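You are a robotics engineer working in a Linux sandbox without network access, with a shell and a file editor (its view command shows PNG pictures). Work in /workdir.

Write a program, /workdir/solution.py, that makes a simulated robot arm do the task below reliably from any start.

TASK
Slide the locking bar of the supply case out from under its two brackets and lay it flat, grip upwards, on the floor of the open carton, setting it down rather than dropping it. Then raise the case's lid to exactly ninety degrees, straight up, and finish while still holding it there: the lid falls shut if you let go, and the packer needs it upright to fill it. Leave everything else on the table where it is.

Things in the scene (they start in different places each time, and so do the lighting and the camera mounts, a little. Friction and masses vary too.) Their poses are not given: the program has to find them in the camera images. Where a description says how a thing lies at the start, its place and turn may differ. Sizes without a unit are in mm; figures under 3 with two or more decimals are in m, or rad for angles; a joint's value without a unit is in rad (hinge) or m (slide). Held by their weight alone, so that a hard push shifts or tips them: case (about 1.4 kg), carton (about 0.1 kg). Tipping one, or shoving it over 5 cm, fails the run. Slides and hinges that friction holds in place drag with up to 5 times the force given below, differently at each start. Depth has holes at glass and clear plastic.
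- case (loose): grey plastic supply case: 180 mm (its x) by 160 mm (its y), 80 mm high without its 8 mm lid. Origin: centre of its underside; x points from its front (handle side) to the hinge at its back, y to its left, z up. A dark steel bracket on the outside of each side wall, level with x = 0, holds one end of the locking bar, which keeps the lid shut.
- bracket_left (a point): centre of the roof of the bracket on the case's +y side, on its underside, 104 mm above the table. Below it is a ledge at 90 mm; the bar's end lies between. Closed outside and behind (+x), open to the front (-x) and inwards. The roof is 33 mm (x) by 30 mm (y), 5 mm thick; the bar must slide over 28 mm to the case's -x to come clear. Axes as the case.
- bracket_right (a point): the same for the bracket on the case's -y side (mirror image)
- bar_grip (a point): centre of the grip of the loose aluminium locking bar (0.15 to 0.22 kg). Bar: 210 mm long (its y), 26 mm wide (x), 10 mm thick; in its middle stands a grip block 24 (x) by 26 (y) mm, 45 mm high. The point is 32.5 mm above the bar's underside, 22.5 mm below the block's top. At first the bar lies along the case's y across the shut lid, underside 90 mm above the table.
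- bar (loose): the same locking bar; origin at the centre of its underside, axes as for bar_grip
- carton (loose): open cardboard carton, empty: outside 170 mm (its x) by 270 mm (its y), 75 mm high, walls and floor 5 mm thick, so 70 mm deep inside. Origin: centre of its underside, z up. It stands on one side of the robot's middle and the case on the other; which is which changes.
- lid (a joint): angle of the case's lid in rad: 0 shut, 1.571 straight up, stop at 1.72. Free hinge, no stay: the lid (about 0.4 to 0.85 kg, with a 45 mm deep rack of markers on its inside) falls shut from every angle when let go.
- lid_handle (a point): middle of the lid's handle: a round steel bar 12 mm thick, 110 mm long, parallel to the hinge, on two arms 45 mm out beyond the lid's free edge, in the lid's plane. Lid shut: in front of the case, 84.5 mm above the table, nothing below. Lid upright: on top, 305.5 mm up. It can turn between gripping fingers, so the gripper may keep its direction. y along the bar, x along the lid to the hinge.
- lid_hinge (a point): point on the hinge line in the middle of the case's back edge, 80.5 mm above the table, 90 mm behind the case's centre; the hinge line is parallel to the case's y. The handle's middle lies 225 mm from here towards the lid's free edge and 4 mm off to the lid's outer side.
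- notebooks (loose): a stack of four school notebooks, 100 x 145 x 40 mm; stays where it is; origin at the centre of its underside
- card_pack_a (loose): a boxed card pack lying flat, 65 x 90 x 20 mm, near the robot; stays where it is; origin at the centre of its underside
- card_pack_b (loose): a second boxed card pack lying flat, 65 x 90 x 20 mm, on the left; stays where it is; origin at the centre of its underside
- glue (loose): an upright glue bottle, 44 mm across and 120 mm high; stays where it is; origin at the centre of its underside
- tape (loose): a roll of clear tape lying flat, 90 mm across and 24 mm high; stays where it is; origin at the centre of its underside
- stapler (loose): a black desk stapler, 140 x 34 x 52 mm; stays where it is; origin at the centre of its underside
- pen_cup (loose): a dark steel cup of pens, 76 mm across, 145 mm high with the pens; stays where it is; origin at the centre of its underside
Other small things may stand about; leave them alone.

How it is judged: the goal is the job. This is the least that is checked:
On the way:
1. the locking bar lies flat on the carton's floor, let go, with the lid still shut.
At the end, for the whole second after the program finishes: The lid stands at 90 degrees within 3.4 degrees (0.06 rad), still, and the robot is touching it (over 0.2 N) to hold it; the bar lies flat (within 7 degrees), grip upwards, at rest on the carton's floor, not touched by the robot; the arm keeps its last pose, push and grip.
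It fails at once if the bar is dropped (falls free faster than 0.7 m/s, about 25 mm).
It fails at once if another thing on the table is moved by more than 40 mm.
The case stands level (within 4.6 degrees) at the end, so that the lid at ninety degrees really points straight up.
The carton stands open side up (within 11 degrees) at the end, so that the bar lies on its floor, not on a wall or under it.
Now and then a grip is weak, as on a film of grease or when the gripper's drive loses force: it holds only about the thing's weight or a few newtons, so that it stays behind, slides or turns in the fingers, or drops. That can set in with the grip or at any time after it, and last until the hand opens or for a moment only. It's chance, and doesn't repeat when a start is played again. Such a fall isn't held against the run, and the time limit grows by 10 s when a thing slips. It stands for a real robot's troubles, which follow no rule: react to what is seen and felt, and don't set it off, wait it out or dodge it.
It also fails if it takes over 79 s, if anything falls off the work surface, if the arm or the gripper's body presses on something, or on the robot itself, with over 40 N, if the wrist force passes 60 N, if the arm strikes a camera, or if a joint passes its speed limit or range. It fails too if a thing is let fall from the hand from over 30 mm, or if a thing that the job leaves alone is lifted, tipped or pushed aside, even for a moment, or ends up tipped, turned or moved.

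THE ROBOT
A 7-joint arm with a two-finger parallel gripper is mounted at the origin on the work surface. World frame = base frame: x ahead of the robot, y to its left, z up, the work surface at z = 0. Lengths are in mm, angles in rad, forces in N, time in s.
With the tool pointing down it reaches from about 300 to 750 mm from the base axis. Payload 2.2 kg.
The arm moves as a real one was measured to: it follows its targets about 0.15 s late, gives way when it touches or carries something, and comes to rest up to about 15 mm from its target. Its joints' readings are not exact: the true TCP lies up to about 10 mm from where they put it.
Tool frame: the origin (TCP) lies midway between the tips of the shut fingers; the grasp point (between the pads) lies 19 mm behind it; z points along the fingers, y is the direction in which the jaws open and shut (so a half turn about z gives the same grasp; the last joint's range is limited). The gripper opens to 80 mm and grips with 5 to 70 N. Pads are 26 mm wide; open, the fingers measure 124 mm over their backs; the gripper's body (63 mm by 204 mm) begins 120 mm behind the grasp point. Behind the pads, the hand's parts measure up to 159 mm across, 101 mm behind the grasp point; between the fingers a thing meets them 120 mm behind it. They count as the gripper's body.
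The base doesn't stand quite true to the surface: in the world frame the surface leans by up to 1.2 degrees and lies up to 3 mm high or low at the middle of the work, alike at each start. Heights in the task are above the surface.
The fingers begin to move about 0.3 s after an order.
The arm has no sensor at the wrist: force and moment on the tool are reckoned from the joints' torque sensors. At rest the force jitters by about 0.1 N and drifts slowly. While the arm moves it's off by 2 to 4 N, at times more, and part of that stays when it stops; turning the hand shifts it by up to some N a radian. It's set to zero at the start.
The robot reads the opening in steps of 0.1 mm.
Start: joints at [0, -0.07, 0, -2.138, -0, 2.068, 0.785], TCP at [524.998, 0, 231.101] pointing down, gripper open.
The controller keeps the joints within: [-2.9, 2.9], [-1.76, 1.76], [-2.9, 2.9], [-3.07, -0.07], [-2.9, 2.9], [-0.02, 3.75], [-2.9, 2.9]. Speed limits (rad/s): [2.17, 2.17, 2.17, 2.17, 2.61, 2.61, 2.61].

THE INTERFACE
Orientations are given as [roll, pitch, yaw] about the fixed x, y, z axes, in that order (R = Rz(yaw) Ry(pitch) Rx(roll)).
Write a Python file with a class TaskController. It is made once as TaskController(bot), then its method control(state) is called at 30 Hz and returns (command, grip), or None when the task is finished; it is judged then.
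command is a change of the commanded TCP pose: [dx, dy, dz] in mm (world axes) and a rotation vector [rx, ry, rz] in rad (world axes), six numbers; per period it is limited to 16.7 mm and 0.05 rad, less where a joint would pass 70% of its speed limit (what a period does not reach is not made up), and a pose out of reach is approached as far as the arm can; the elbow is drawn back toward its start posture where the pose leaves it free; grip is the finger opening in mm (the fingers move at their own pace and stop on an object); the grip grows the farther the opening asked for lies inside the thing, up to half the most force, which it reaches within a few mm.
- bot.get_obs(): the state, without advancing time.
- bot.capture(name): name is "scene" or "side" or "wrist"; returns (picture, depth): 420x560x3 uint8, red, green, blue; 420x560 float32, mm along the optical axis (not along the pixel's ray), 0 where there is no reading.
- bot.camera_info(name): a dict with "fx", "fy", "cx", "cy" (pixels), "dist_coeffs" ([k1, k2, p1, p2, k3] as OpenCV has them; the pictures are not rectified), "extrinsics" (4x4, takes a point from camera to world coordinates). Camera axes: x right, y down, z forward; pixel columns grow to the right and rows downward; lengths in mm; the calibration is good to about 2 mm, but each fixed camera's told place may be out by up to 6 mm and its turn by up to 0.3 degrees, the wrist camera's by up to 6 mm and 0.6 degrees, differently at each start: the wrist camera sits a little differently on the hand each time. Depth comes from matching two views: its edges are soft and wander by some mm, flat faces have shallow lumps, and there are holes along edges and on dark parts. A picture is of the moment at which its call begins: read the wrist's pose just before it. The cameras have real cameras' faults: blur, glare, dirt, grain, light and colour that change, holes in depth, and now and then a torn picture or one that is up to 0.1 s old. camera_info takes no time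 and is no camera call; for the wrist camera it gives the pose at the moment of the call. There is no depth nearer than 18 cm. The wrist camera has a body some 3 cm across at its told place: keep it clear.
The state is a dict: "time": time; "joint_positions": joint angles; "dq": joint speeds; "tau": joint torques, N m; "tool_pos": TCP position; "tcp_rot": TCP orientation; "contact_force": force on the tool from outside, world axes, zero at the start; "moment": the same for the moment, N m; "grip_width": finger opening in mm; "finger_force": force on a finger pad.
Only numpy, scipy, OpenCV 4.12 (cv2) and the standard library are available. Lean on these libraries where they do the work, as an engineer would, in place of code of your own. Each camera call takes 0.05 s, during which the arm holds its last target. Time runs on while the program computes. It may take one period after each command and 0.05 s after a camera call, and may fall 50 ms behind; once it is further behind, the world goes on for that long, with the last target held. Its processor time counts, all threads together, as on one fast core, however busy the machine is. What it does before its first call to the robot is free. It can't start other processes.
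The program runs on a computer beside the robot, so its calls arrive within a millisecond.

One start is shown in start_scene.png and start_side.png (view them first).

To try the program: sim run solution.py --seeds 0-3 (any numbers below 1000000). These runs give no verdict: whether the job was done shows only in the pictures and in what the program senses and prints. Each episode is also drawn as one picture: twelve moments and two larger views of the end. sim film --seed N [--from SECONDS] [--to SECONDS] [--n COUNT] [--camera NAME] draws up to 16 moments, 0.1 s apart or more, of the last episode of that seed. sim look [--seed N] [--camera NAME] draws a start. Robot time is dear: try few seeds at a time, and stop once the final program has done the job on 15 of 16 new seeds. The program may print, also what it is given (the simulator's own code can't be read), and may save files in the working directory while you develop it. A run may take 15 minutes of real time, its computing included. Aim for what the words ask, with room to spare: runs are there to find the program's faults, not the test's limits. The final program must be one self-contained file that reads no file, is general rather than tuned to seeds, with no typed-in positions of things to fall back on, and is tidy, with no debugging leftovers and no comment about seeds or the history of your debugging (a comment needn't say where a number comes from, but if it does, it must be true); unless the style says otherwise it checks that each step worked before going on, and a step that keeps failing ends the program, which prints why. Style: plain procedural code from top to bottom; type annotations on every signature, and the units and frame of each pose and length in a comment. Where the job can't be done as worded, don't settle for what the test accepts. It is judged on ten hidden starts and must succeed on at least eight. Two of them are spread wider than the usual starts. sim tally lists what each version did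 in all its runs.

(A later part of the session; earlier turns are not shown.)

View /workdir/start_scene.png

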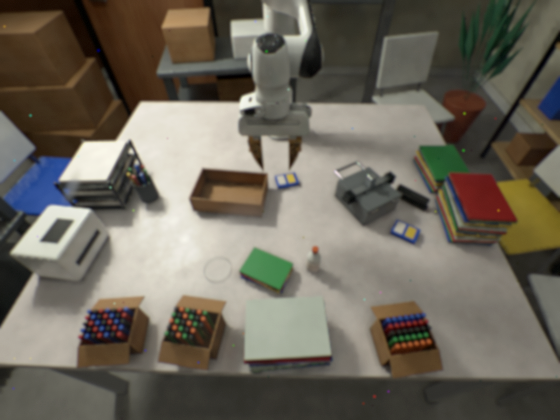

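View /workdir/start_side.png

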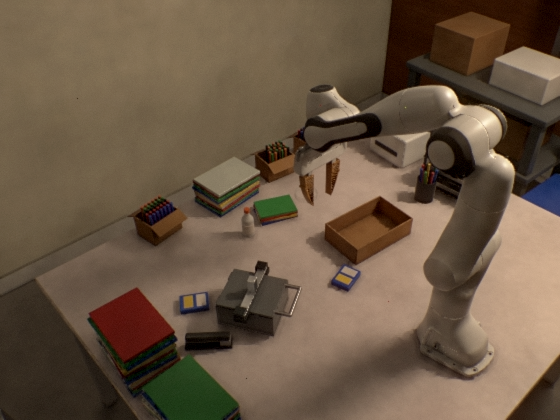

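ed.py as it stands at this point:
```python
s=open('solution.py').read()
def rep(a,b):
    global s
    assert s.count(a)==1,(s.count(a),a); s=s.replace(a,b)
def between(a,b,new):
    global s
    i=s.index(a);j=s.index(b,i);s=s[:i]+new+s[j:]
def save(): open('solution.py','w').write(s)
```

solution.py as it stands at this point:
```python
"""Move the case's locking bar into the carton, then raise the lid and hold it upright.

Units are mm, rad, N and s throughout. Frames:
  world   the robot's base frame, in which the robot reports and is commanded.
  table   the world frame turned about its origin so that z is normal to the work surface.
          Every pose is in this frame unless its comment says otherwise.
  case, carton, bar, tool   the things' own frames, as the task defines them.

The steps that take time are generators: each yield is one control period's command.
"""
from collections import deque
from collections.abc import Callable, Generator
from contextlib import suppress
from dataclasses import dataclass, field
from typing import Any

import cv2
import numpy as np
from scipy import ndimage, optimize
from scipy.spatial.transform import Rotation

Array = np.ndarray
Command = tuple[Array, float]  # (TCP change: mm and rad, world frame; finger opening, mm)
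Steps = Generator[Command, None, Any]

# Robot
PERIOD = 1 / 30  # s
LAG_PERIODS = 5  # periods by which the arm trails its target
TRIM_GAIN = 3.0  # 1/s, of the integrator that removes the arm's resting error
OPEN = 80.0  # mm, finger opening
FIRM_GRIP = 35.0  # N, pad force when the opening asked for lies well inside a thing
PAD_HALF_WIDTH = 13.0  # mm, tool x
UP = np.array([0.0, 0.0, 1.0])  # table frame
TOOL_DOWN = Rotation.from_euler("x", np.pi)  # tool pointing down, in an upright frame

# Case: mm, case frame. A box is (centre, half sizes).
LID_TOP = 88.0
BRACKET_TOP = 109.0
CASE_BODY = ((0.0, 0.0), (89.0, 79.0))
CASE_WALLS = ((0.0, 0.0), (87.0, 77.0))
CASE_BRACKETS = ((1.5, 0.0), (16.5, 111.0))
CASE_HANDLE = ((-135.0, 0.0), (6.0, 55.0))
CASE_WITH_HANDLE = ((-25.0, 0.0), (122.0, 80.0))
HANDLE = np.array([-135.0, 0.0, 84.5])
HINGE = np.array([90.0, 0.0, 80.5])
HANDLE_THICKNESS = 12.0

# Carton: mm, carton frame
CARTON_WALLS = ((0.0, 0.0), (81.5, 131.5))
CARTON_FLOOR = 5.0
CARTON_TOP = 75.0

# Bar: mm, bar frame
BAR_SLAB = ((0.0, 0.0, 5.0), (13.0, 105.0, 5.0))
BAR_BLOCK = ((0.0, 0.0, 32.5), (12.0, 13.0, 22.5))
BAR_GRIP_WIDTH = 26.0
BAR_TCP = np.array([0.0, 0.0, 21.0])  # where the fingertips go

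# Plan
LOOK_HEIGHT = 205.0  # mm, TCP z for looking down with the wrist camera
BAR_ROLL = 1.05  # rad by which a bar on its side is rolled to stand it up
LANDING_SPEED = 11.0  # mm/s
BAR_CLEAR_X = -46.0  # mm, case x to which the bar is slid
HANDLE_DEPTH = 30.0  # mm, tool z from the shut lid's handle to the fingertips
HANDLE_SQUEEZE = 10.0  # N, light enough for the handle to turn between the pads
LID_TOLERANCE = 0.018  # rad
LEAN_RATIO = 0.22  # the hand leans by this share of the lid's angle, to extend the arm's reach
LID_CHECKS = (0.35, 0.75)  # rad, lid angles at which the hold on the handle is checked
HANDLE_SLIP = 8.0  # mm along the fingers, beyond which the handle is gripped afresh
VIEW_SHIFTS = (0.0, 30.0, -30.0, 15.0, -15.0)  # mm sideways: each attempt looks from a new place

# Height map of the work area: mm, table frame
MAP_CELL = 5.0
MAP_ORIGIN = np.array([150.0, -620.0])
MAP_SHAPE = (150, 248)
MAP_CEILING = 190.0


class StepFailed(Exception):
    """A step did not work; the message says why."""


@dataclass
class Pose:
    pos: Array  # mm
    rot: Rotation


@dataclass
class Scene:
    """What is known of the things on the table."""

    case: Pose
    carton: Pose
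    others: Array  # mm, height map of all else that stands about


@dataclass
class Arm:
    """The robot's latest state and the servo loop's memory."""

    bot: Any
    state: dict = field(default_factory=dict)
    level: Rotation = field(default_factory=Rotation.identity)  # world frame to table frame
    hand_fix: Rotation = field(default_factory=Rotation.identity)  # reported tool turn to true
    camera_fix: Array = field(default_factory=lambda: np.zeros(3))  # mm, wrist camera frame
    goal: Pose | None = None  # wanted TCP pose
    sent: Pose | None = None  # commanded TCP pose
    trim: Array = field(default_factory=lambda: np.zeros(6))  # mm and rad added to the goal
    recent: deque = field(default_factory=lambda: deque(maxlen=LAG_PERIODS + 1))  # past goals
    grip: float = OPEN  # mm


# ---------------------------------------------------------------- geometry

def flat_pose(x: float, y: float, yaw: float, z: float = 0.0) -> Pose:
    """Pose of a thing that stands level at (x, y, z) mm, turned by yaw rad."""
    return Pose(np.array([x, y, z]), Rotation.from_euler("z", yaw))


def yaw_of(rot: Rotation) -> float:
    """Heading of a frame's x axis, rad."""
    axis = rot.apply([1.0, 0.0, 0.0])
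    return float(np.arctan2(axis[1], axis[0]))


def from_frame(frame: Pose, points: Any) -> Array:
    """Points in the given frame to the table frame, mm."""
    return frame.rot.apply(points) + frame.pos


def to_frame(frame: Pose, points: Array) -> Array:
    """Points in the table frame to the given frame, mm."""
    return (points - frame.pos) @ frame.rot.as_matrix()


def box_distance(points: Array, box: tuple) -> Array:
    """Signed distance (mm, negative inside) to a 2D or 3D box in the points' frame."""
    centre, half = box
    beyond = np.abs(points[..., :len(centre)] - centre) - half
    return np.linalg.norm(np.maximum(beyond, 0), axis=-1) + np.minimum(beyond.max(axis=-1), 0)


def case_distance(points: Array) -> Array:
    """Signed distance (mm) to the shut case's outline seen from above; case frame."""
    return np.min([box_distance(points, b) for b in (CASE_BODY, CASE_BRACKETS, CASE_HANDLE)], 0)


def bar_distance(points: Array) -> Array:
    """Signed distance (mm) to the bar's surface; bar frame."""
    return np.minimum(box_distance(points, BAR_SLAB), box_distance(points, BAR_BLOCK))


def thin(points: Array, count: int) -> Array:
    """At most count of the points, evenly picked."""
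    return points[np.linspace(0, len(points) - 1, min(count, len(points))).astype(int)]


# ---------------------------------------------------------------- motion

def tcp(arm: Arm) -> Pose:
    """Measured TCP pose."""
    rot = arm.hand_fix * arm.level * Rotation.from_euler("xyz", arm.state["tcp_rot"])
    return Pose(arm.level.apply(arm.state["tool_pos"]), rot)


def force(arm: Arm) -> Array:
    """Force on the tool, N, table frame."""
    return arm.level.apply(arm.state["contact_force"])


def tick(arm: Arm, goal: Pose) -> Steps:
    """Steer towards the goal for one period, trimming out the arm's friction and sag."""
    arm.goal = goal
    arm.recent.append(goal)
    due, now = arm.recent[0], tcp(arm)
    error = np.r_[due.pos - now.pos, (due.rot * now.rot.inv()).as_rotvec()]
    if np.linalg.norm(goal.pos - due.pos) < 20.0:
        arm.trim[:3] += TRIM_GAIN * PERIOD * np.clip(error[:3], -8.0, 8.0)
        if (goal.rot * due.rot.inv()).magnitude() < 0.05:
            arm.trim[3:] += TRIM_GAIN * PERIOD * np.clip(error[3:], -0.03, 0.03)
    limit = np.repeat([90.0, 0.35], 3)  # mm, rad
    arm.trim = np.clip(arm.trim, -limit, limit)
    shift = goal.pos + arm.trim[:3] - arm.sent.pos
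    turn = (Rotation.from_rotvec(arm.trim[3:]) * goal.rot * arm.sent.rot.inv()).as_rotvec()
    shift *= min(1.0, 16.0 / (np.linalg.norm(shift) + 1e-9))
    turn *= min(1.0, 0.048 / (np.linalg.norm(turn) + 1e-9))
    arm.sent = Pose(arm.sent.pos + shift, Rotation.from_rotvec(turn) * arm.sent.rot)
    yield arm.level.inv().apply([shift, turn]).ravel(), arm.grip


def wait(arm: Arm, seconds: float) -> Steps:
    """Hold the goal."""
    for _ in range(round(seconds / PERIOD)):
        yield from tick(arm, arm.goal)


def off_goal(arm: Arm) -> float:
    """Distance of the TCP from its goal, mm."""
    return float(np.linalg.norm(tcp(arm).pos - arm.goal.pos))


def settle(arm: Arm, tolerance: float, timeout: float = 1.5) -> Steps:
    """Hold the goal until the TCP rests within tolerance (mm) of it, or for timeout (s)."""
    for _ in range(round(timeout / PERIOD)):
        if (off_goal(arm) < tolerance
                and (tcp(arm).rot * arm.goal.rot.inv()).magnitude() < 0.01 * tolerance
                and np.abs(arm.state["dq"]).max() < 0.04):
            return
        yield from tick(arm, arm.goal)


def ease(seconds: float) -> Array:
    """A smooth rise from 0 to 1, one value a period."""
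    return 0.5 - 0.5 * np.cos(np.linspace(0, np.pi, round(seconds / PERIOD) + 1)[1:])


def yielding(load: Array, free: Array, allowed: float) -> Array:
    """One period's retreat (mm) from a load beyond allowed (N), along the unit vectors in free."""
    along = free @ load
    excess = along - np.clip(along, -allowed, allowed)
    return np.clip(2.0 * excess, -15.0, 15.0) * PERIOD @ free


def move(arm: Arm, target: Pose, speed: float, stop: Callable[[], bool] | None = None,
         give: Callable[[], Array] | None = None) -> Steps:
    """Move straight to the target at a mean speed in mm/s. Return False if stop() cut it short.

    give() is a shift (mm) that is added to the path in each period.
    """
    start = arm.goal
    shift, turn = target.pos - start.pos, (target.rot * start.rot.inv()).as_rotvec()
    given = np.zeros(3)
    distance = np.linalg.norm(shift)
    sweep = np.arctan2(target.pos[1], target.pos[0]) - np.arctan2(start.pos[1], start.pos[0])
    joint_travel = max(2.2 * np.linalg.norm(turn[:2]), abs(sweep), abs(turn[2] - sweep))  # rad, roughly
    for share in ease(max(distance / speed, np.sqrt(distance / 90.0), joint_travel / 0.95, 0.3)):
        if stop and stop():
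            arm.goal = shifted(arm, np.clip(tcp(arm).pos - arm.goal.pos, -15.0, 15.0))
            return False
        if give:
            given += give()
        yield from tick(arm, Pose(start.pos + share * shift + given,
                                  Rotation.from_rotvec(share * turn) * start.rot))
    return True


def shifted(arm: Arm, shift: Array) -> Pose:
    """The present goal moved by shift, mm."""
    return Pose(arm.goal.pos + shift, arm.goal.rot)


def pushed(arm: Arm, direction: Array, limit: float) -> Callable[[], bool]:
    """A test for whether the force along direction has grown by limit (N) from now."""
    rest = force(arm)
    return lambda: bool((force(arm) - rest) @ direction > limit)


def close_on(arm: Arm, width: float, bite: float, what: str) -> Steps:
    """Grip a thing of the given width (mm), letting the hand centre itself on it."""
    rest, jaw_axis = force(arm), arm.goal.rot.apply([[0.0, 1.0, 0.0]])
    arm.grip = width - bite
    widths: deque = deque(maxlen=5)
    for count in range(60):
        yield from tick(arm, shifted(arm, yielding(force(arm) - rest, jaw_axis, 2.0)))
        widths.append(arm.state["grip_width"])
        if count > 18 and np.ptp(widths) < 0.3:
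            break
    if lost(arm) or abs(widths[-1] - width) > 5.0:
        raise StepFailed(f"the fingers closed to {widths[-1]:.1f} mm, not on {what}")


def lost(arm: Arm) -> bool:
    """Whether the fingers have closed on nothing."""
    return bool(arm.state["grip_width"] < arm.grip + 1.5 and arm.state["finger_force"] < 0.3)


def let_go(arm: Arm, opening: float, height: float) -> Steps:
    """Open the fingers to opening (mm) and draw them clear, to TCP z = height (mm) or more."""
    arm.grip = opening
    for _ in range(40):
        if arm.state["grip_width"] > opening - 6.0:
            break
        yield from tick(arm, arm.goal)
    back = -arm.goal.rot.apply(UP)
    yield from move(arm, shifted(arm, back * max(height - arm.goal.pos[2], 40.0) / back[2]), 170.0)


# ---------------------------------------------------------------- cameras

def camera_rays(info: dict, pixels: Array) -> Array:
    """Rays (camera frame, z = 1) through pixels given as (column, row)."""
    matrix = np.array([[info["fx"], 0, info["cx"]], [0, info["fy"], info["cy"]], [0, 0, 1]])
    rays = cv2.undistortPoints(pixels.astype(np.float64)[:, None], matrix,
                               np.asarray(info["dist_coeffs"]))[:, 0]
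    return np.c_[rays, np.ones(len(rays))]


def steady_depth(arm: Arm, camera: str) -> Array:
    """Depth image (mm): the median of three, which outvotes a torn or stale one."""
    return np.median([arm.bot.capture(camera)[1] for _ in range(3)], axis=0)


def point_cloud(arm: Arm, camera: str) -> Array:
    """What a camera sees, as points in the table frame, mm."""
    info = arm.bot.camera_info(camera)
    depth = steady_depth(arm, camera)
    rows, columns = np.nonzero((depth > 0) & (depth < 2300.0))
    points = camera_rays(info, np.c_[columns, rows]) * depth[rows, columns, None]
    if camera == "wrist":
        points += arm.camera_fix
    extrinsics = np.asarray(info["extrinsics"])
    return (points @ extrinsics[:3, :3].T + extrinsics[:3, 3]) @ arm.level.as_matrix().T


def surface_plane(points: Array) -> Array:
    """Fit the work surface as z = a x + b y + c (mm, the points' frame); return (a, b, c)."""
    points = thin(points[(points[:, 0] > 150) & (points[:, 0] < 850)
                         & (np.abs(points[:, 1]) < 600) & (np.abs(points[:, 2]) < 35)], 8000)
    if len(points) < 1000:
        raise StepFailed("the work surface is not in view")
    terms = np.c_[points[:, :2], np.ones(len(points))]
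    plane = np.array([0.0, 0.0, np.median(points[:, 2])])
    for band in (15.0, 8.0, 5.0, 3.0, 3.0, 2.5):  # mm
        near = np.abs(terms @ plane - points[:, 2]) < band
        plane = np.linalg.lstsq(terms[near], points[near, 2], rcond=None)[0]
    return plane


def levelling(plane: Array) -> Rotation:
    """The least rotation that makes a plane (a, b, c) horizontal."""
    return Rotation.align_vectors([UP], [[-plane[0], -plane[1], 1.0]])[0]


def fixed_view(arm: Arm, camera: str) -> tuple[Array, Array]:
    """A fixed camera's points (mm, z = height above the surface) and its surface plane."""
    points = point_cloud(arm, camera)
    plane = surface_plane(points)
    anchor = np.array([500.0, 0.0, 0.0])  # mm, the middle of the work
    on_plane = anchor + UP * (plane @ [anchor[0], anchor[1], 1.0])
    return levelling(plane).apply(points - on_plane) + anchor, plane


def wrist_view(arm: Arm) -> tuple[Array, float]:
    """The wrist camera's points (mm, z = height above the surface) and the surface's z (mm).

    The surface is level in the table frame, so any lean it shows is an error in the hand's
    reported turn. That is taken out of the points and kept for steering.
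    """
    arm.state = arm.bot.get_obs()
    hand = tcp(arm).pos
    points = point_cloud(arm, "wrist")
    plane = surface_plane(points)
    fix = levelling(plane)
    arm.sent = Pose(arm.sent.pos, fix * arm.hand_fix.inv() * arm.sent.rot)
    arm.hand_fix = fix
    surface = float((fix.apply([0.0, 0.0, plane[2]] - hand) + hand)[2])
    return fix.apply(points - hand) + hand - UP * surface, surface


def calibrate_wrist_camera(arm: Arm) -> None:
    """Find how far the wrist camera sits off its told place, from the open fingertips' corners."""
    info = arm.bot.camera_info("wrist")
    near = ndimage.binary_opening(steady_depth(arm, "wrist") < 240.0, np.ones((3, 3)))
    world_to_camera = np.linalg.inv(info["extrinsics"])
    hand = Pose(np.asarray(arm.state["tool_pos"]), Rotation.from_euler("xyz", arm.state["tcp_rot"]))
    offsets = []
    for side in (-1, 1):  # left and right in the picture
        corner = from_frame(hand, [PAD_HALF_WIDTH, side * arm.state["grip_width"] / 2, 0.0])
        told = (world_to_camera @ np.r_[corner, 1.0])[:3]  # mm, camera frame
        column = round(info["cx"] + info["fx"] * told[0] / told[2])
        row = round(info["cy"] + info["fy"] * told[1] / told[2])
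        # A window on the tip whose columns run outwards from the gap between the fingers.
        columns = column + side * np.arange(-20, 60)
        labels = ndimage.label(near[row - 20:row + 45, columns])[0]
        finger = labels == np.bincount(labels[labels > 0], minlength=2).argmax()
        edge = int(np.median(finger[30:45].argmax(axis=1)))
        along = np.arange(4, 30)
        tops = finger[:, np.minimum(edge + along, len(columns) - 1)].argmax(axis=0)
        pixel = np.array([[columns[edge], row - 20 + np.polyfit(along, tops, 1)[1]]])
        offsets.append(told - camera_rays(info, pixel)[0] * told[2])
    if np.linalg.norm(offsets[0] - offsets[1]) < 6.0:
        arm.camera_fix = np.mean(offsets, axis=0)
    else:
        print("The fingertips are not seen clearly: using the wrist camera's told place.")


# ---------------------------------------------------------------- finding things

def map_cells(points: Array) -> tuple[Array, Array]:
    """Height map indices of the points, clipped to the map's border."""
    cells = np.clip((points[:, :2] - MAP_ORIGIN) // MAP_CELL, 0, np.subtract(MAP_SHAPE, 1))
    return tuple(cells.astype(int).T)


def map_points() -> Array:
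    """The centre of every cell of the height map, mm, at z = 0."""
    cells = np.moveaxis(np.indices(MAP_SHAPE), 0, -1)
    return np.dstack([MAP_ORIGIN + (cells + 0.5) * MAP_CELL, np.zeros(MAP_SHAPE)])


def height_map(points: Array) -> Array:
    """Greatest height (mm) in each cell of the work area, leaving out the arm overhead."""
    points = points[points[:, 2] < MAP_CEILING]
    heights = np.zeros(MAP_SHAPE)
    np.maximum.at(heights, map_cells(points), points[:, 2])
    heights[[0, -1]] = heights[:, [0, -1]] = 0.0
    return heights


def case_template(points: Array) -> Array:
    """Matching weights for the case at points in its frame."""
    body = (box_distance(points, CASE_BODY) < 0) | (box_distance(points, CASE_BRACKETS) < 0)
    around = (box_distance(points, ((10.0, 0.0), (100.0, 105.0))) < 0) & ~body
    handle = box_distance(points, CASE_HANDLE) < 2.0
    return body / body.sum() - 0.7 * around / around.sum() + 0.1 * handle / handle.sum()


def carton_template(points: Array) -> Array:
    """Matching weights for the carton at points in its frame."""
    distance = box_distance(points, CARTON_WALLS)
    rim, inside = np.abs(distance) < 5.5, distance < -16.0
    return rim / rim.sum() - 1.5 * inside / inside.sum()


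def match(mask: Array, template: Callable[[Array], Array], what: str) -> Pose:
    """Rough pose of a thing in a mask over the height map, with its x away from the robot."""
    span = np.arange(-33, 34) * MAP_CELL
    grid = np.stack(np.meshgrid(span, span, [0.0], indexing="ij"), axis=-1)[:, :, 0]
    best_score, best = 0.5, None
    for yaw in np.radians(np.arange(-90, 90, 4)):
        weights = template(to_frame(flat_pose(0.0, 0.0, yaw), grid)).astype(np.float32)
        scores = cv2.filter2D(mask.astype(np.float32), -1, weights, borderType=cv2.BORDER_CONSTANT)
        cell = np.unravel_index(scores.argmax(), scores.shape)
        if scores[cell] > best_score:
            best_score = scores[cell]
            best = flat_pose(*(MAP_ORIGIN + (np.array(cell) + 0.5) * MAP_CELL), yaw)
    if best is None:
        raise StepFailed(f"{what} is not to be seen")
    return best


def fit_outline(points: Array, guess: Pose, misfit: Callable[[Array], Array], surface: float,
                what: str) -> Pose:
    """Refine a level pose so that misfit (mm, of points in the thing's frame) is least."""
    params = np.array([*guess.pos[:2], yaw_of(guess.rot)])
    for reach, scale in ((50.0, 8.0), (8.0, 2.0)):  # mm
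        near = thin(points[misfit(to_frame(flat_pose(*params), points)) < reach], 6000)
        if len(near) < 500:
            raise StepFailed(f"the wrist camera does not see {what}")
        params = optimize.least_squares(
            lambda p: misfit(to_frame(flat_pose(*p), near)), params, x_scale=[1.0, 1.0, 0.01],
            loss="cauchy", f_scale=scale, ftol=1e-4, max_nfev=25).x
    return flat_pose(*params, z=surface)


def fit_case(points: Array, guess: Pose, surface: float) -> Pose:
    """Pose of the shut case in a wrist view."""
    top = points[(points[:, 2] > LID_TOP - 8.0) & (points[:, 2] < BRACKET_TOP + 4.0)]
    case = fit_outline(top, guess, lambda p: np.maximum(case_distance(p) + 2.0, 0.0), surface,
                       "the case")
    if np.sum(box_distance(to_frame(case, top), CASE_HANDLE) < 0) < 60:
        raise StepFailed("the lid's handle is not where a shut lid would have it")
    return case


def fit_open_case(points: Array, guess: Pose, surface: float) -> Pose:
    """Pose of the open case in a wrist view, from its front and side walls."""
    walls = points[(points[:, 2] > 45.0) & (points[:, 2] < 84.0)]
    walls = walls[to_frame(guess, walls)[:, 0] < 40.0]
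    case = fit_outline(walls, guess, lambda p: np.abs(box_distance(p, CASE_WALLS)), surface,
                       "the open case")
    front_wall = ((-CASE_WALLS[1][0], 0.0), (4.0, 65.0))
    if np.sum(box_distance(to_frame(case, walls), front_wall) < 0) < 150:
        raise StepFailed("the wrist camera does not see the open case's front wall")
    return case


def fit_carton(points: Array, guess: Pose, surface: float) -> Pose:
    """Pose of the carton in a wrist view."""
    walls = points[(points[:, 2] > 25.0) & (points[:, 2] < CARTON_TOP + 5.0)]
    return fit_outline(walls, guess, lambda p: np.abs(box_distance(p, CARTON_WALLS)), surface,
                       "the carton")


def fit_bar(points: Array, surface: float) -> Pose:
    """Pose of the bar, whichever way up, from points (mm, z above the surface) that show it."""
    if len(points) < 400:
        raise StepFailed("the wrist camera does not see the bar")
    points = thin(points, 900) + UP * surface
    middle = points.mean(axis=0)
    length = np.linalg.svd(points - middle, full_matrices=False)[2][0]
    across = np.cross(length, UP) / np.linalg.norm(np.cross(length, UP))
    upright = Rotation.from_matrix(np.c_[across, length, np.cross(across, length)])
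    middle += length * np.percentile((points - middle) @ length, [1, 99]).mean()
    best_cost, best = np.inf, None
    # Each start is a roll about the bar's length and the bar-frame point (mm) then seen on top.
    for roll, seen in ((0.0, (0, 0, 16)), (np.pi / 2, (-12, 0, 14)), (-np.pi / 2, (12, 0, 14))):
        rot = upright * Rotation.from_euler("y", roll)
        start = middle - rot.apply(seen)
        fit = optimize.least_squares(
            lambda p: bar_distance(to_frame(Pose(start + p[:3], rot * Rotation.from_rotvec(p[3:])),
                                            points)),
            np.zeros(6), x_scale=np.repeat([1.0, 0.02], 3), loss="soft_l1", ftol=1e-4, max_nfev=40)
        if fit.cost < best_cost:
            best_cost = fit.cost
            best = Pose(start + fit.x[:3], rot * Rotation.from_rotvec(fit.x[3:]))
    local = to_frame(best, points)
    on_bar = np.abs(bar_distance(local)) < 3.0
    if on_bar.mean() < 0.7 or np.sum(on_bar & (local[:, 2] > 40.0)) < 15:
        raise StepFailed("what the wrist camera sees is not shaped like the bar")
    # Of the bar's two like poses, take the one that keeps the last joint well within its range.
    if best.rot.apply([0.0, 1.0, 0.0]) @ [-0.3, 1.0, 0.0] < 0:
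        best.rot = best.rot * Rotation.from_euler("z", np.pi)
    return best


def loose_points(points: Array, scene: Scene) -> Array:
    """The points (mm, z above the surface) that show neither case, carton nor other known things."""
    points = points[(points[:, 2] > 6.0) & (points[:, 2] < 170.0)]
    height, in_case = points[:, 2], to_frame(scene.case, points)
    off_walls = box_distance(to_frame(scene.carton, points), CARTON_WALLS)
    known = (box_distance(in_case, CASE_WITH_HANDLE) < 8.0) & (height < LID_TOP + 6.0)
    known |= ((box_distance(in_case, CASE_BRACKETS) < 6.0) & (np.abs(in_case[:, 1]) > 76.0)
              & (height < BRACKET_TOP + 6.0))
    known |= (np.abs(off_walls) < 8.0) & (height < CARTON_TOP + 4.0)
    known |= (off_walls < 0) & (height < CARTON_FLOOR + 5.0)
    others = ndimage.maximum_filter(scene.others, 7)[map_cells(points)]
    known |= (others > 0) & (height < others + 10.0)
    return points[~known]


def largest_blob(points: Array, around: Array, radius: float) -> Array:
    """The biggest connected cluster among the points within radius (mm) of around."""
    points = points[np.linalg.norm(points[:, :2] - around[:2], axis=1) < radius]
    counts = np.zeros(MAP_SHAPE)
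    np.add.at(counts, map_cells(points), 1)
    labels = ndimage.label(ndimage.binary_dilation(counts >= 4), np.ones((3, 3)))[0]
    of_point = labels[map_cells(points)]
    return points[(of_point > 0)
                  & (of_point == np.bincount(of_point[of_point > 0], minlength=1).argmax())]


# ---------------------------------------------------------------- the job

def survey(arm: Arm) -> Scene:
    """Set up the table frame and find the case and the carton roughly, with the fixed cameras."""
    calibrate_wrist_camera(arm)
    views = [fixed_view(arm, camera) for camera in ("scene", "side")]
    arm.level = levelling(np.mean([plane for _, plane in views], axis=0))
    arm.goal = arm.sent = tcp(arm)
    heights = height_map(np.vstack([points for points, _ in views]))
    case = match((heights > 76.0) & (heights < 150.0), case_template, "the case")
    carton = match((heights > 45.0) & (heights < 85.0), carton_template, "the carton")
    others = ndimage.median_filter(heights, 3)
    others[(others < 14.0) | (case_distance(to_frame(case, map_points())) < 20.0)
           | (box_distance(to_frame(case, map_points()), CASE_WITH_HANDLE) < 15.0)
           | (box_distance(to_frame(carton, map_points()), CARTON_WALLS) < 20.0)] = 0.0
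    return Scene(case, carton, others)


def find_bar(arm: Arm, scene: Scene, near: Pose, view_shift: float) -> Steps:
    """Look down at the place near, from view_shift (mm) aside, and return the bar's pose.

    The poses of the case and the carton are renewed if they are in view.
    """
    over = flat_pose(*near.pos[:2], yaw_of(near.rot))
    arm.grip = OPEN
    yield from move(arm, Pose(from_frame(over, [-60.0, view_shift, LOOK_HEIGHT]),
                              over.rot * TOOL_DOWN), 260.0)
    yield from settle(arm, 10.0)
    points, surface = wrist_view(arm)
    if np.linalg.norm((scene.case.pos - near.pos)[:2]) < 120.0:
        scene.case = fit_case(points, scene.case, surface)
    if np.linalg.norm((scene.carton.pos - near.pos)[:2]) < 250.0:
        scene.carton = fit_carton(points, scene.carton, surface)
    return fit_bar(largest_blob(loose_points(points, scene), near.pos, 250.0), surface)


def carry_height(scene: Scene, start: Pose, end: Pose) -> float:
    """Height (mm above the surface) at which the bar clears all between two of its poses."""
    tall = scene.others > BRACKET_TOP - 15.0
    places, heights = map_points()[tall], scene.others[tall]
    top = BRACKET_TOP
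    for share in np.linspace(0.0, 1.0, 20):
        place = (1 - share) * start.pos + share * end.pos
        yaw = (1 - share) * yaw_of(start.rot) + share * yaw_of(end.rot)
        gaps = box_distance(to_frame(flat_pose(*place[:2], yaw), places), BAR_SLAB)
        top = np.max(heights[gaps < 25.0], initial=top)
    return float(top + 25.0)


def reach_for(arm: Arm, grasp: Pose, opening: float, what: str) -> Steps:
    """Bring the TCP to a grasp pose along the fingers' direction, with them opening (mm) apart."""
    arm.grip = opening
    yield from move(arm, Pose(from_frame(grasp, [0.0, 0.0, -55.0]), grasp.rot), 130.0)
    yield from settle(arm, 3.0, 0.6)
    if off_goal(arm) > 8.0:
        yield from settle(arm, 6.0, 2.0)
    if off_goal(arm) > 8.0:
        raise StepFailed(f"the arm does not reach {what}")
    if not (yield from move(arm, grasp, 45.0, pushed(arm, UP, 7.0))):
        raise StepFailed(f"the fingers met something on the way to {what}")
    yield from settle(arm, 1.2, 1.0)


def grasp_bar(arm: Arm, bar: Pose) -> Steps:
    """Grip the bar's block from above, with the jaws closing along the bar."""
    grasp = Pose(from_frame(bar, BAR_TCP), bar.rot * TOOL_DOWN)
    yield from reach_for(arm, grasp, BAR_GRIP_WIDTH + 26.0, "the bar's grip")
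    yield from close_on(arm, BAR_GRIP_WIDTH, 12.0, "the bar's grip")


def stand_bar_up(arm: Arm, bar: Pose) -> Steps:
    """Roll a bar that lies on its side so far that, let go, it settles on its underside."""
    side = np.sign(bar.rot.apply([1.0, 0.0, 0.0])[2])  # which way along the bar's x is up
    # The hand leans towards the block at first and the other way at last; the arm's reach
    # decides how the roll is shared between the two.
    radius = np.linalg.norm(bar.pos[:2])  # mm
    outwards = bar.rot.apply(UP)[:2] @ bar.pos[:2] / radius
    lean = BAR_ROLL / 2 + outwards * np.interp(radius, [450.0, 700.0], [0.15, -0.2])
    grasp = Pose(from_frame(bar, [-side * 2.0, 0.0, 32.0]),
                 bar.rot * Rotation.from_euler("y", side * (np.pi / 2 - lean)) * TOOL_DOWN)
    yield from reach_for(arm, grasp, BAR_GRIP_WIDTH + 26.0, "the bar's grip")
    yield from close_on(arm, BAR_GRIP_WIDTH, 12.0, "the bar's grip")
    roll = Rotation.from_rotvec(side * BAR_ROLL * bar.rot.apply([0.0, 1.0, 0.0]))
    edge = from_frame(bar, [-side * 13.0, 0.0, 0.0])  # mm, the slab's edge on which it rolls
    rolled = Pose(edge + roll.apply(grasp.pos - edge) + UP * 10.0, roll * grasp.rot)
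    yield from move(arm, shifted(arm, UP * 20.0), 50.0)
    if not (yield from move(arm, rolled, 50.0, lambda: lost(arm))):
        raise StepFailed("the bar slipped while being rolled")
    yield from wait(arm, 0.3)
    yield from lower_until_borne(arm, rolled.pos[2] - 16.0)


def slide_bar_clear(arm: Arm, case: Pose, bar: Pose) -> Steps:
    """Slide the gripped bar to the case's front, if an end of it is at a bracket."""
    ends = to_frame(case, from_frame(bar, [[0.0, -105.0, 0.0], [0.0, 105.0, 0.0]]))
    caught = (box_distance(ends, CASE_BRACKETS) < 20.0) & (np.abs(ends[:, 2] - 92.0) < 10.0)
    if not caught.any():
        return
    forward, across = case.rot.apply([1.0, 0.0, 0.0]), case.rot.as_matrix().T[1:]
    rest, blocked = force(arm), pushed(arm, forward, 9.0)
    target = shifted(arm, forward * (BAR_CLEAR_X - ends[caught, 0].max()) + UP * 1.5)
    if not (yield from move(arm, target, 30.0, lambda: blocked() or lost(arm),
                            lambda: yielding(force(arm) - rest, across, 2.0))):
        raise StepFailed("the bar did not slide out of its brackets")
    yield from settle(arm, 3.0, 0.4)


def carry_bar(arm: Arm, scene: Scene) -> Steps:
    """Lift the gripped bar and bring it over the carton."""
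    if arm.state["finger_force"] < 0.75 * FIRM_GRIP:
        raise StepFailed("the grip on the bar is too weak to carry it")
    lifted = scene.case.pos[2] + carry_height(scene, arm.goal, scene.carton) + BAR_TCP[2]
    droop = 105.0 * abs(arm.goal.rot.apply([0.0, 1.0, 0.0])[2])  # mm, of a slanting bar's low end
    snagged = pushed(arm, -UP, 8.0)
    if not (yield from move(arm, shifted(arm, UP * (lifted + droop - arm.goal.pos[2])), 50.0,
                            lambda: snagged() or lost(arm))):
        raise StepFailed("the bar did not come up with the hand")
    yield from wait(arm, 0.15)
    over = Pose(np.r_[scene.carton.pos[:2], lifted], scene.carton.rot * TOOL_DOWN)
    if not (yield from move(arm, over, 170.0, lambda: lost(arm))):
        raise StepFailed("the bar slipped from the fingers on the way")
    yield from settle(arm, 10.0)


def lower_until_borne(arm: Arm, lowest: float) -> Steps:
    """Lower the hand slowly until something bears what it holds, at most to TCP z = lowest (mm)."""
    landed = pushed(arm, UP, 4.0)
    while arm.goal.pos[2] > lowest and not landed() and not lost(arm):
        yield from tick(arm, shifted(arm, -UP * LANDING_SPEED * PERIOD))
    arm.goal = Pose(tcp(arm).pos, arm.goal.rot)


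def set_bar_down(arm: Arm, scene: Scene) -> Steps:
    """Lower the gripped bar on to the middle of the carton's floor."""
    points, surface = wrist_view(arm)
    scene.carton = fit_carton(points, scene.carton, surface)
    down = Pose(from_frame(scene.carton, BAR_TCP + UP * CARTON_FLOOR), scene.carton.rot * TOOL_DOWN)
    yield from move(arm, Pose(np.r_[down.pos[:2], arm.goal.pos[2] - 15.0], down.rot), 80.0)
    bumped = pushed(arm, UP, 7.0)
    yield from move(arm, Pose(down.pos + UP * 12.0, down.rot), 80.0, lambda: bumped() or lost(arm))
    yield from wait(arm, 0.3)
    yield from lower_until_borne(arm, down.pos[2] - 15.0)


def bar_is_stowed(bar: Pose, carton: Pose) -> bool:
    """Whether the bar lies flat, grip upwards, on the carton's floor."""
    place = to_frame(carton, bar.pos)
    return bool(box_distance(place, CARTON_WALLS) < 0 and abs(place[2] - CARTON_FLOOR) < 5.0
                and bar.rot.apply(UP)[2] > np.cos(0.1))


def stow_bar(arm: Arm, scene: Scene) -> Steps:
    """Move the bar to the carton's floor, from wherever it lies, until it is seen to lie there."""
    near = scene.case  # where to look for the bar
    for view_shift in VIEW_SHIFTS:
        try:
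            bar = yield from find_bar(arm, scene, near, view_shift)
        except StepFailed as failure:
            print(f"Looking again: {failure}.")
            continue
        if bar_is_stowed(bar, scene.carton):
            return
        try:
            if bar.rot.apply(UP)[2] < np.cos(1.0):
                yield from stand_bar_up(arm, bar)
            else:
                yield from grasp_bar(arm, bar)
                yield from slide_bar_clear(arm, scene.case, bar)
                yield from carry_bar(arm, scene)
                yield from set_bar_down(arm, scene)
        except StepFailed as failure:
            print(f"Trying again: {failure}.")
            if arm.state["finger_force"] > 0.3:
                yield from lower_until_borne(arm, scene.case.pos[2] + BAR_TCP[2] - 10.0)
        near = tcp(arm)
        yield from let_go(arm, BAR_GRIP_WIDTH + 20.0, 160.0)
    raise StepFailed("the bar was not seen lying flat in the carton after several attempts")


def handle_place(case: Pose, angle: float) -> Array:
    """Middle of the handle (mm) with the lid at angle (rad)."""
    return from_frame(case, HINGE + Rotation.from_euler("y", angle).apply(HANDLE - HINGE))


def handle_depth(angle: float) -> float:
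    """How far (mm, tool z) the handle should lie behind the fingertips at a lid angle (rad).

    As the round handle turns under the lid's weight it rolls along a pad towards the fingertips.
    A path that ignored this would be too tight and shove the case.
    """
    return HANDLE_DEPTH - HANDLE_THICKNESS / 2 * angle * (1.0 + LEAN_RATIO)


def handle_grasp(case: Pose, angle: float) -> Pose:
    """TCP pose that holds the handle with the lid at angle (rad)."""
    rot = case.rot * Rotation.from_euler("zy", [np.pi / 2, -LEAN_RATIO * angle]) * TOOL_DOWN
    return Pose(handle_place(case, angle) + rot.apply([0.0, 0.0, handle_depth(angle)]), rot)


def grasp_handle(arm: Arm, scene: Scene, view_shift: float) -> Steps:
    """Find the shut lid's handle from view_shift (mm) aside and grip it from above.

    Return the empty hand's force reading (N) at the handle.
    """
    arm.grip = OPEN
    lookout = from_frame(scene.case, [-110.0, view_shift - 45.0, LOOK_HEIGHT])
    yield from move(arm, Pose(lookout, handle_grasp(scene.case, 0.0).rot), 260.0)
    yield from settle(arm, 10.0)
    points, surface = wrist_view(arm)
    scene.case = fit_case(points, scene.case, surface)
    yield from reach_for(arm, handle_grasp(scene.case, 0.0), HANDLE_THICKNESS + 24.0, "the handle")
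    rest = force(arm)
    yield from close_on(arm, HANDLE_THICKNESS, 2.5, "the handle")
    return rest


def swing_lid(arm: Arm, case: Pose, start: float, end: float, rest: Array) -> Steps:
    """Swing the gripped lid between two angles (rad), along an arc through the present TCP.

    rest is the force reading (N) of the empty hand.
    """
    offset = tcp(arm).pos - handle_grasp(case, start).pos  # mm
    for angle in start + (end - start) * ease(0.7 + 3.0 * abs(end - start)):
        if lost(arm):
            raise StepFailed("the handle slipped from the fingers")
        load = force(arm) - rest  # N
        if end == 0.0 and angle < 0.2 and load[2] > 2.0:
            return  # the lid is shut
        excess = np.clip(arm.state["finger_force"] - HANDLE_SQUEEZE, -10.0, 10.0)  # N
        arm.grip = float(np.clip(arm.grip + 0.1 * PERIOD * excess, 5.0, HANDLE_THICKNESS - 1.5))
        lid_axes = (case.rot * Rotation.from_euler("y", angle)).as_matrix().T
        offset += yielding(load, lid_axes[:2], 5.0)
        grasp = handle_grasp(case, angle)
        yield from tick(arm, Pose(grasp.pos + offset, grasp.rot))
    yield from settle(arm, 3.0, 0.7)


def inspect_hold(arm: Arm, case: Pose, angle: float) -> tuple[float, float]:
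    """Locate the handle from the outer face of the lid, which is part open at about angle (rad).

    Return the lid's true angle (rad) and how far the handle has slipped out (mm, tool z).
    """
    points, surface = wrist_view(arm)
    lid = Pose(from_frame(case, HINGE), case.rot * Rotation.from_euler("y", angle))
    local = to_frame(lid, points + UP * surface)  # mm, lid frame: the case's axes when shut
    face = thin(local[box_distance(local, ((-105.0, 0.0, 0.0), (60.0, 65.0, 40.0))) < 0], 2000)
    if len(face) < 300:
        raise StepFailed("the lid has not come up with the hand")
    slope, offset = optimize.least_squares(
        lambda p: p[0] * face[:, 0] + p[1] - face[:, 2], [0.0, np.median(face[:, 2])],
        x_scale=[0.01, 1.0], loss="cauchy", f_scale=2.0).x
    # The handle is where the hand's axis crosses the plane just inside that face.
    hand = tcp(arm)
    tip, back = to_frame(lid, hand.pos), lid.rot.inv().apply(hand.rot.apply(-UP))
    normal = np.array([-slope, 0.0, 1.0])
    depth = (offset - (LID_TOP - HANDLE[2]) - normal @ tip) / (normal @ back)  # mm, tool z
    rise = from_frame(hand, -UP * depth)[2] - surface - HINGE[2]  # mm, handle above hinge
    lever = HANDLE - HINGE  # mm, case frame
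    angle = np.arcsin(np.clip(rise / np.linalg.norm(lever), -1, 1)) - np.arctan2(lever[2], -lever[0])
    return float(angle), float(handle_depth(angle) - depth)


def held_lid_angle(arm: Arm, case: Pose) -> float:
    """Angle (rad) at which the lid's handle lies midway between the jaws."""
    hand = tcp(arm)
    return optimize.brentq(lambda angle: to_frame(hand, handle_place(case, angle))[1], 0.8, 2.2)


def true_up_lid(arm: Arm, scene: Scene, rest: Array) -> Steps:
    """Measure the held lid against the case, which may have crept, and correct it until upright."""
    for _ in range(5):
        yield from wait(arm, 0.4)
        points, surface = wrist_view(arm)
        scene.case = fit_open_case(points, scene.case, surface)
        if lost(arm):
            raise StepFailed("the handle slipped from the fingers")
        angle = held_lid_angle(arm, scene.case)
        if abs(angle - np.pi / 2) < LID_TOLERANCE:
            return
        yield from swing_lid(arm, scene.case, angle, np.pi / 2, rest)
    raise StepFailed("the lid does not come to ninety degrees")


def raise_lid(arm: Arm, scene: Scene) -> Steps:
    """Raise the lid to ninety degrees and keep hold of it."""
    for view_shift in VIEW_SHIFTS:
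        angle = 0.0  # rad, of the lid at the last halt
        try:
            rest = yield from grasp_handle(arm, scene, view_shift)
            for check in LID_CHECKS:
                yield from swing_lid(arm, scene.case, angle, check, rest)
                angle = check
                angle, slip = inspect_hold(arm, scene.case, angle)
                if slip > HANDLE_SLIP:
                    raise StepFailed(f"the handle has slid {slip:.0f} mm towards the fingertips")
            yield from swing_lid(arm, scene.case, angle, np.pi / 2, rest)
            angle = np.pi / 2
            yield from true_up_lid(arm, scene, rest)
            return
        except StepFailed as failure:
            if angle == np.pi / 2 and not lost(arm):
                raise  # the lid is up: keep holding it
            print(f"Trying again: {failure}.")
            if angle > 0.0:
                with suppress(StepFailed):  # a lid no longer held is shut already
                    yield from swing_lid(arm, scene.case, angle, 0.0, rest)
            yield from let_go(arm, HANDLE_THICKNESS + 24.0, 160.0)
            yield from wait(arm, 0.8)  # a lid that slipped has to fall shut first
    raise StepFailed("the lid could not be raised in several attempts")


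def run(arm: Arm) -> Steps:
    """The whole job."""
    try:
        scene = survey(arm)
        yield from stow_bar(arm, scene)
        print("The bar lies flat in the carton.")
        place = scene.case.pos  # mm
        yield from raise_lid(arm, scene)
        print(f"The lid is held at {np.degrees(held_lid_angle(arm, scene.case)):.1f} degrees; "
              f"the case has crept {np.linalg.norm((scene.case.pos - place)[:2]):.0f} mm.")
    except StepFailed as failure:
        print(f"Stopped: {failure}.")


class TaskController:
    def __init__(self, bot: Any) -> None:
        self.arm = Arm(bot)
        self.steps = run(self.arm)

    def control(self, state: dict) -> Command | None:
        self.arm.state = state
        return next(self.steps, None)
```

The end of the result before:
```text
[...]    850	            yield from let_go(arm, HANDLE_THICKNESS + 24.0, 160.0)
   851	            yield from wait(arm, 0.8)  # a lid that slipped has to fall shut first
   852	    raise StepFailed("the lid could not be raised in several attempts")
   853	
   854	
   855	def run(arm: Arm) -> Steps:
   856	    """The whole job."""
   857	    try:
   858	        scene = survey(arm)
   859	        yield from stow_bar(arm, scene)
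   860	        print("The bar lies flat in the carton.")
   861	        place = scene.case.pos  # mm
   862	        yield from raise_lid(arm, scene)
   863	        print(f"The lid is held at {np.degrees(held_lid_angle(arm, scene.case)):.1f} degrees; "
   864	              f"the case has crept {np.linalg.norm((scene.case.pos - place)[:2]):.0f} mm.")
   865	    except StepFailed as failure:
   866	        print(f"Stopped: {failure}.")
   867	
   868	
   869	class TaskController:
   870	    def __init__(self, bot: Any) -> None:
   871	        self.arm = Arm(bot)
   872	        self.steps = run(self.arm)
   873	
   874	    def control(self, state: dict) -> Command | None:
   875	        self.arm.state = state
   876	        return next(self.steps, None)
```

```bash
cd /workdir; python3 - <<'E'
from ed import *
rep("CASE_BRACKETS) < 20.0) & (np.abs(ends","CASE_BRACKETS) < 26.0) & (np.abs(ends")
rep("Units are mm, rad, N and s throughout. Frames:","All lengths are in mm, angles in rad, forces in N and times in s. Frames:")
rep("    joint_travel = max(2.2 * np.linalg.norm(turn[:2]), abs(sweep), abs(turn[2] - sweep))  # rad, roughly","    # Roughly how far the busiest joint turns, rad.\n    joint_travel = max(2.2 * np.linalg.norm(turn[:2]), abs(sweep), abs(turn[2] - sweep))")
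rep("that show neither case, carton nor other known things.","that are not the case, carton or other things.")
rep("""    angle = np.arcsin(np.clip(rise / np.linalg.norm(lever), -1, 1)) - np.arctan2(lever[2], -lever[0])
""","""    elevation = np.arcsin(np.clip(rise / np.linalg.norm(lever), -1.0, 1.0))  # rad
    angle = elevation - np.arctan2(lever[2], -lever[0])
""")
rep('''"""Grip a thing of the given width (mm), letting the hand centre itself on it."""''','''"""Grip a thing of width (mm) by asking for bite (mm) less; the hand centres itself on it."""''')
rep("    pos: Array  # mm\n",'    """A place and a turn in the table frame."""\n\n    pos: Array  # mm\n')
rep("""    hand = Pose(np.asarray(arm.state["tool_pos"]), Rotation.from_euler("xyz", arm.state["tcp_rot"]))
""","""    hand = tcp(arm)  # mm, world frame: the table frame is not set up yet
""")
for line,c in [
 ("    start = arm.goal\n","mm, table frame"),
 ("    hand = tcp(arm).pos\n","mm, table frame"),
 ("    over = flat_pose(*near.pos[:2], yaw_of(near.rot))\n","mm, table frame"),
 ("    top = BRACKET_TOP\n","mm above the surface"),
 ("    grasp = Pose(from_frame(bar, BAR_TCP), bar.rot * TOOL_DOWN)\n","mm, table frame"),
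 ("    lookout = from_frame(scene.case, [-110.0, view_shift - 45.0, LOOK_HEIGHT])\n","mm, table frame"),
 ("    middle = points.mean(axis=0)\n","mm, table frame"),
 ("    local = to_frame(best, points)\n","mm, bar frame"),
 ("    place = to_frame(carton, bar.pos)\n","mm, carton frame"),
 ("    front_wall = ((-CASE_WALLS[1][0], 0.0), (4.0, 65.0))\n","mm, case frame"),
 ("    span = np.arange(-33, 34) * MAP_CELL\n","mm from the template's middle"),
 ("    params = np.array([*guess.pos[:2], yaw_of(guess.rot)])\n","mm, mm, rad; table frame"),
 ("    height, in_case = points[:, 2], to_frame(scene.case, points)\n","mm; mm, case frame"),
 ("    due, now = arm.recent[0], tcp(arm)\n","mm, table frame"),
 ("    hand = tcp(arm)\n    tip,",None),
]:
    if c: rep(line,line[:-1]+"  # "+c+"\n")
rep("    hand = tcp(arm)\n    tip,","    hand = tcp(arm)  # mm, table frame; tip and back are in the lid frame\n    tip,")
rep("    hand = tcp(arm)\n    return opt","    hand = tcp(arm)  # mm, table frame\n    return opt")
rep("    ends = to_frame(case,","    # The bar's two ends: mm, case frame.\n    ends = to_frame(case,")
rep("    lifted = scene.case","    # TCP z for carrying: mm, table frame.\n    lifted = scene.case")
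rep("    down = Pose(","    # TCP pose with the bar on the floor: mm, table frame.\n    down = Pose(")
rep("    lid = Pose(from_frame(case, HINGE)","    # The lid frame has its origin at the hinge and, with the lid shut, the case's axes.\n    lid = Pose(from_frame(case, HINGE)")
rep("# mm, lid frame: the case's axes when shut","# mm, lid frame")
rep("near = scene.case  # where to look for the bar","near = scene.case  # mm, table frame: where to look for the bar")
rep("place = scene.case.pos  # mm","place = scene.case.pos  # mm, table frame")
rep("handle_grasp(case, start).pos  # mm","handle_grasp(case, start).pos  # mm, table frame")
rep("    grasp = Pose(from_frame(bar, [-side * 2.0, 0.0, 32.0]),","    grasp = Pose(from_frame(bar, [-side * 2.0, 0.0, 32.0]),  # mm, bar frame to table frame")
save()
E
awk 'length>100{print FNR": "length}' solution.py; sim run solution.py --seeds 2000-2007 | grep -v -e drawn -e printed:
```

```text
seed 2000: ran (39.25 s, 0.55 s of it while the program computed)
  peaks (forces smoothed over 0.04 s; joint_speed as a share of its limit): {'wrist_N': 6.36, 'joint_speed': 0.56}
    The bar lies flat in the carton.
    The lid is held at 89.7 degrees; the case has crept 4 mm.
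seed 2001: ran (38.98 s, 0.57 s of it while the program computed)
  peaks (forces smoothed over 0.04 s; joint_speed as a share of its limit): {'wrist_N': 5.96, 'joint_speed': 0.56}
    The bar lies flat in the carton.
    The lid is held at 89.9 degrees; the case has crept 4 mm.
seed 2002: ran (39.11 s, 0.69 s of it while the program computed)
  peaks (forces smoothed over 0.04 s; joint_speed as a share of its limit): {'wrist_N': 5.34, 'joint_speed': 0.59}
    Looking again: what the wrist camera sees is not shaped like the bar.
    The bar lies flat in the carton.
    The lid is held at 89.6 degrees; the case has crept 3 mm.
seed 2003: ran (42.84 s, 0.57 s of it while the program computed)
  peaks (forces smoothed over 0.04 s; joint_speed as a share of its limit): {'wrist_N': 5.35, 'joint_speed': 0.59}
    The bar lies flat in the carton.
    The lid is held at 89.3 degrees; the case has crept 3 mm.
seed 2004: ran (38.59 s, 0.56 s of it while the program computed)
  peaks (forces smoothed over 0.04 s; joint_speed as a share of its limit): {'wrist_N': 5.39, 'joint_speed': 0.58}
    The bar lies flat in the carton.
    The lid is held at 89.3 degrees; the case has crept 4 mm.
seed 2005: ran (40.86 s, 0.56 s of it while the program computed)
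  peaks (forces smoothed over 0.04 s; joint_speed as a share of its limit): {'wrist_N': 6.18, 'joint_speed': 0.27}
    The bar lies flat in the carton.
    The lid is held at 89.6 degrees; the case has crept 4 mm.
seed 2006: ran (36.52 s, 0.52 s of it while the program computed)
  peaks (forces smoothed over 0.04 s; joint_speed as a share of its limit): {'wrist_N': 6.71, 'joint_speed': 0.34}
    The bar lies flat in the carton.
    The lid is held at 89.3 degrees; the case has crept 4 mm.
seed 2007: ran (39.38 s, 0.51 s of it while the program computed)
  peaks (forces smoothed over 0.04 s; joint_speed as a share of its limit): {'wrist_N': 6.57, 'joint_speed': 0.59}
    The bar lies flat in the carton.
    The lid is held at 90.0 degrees; the case has crept 4 mm.
8 run
```

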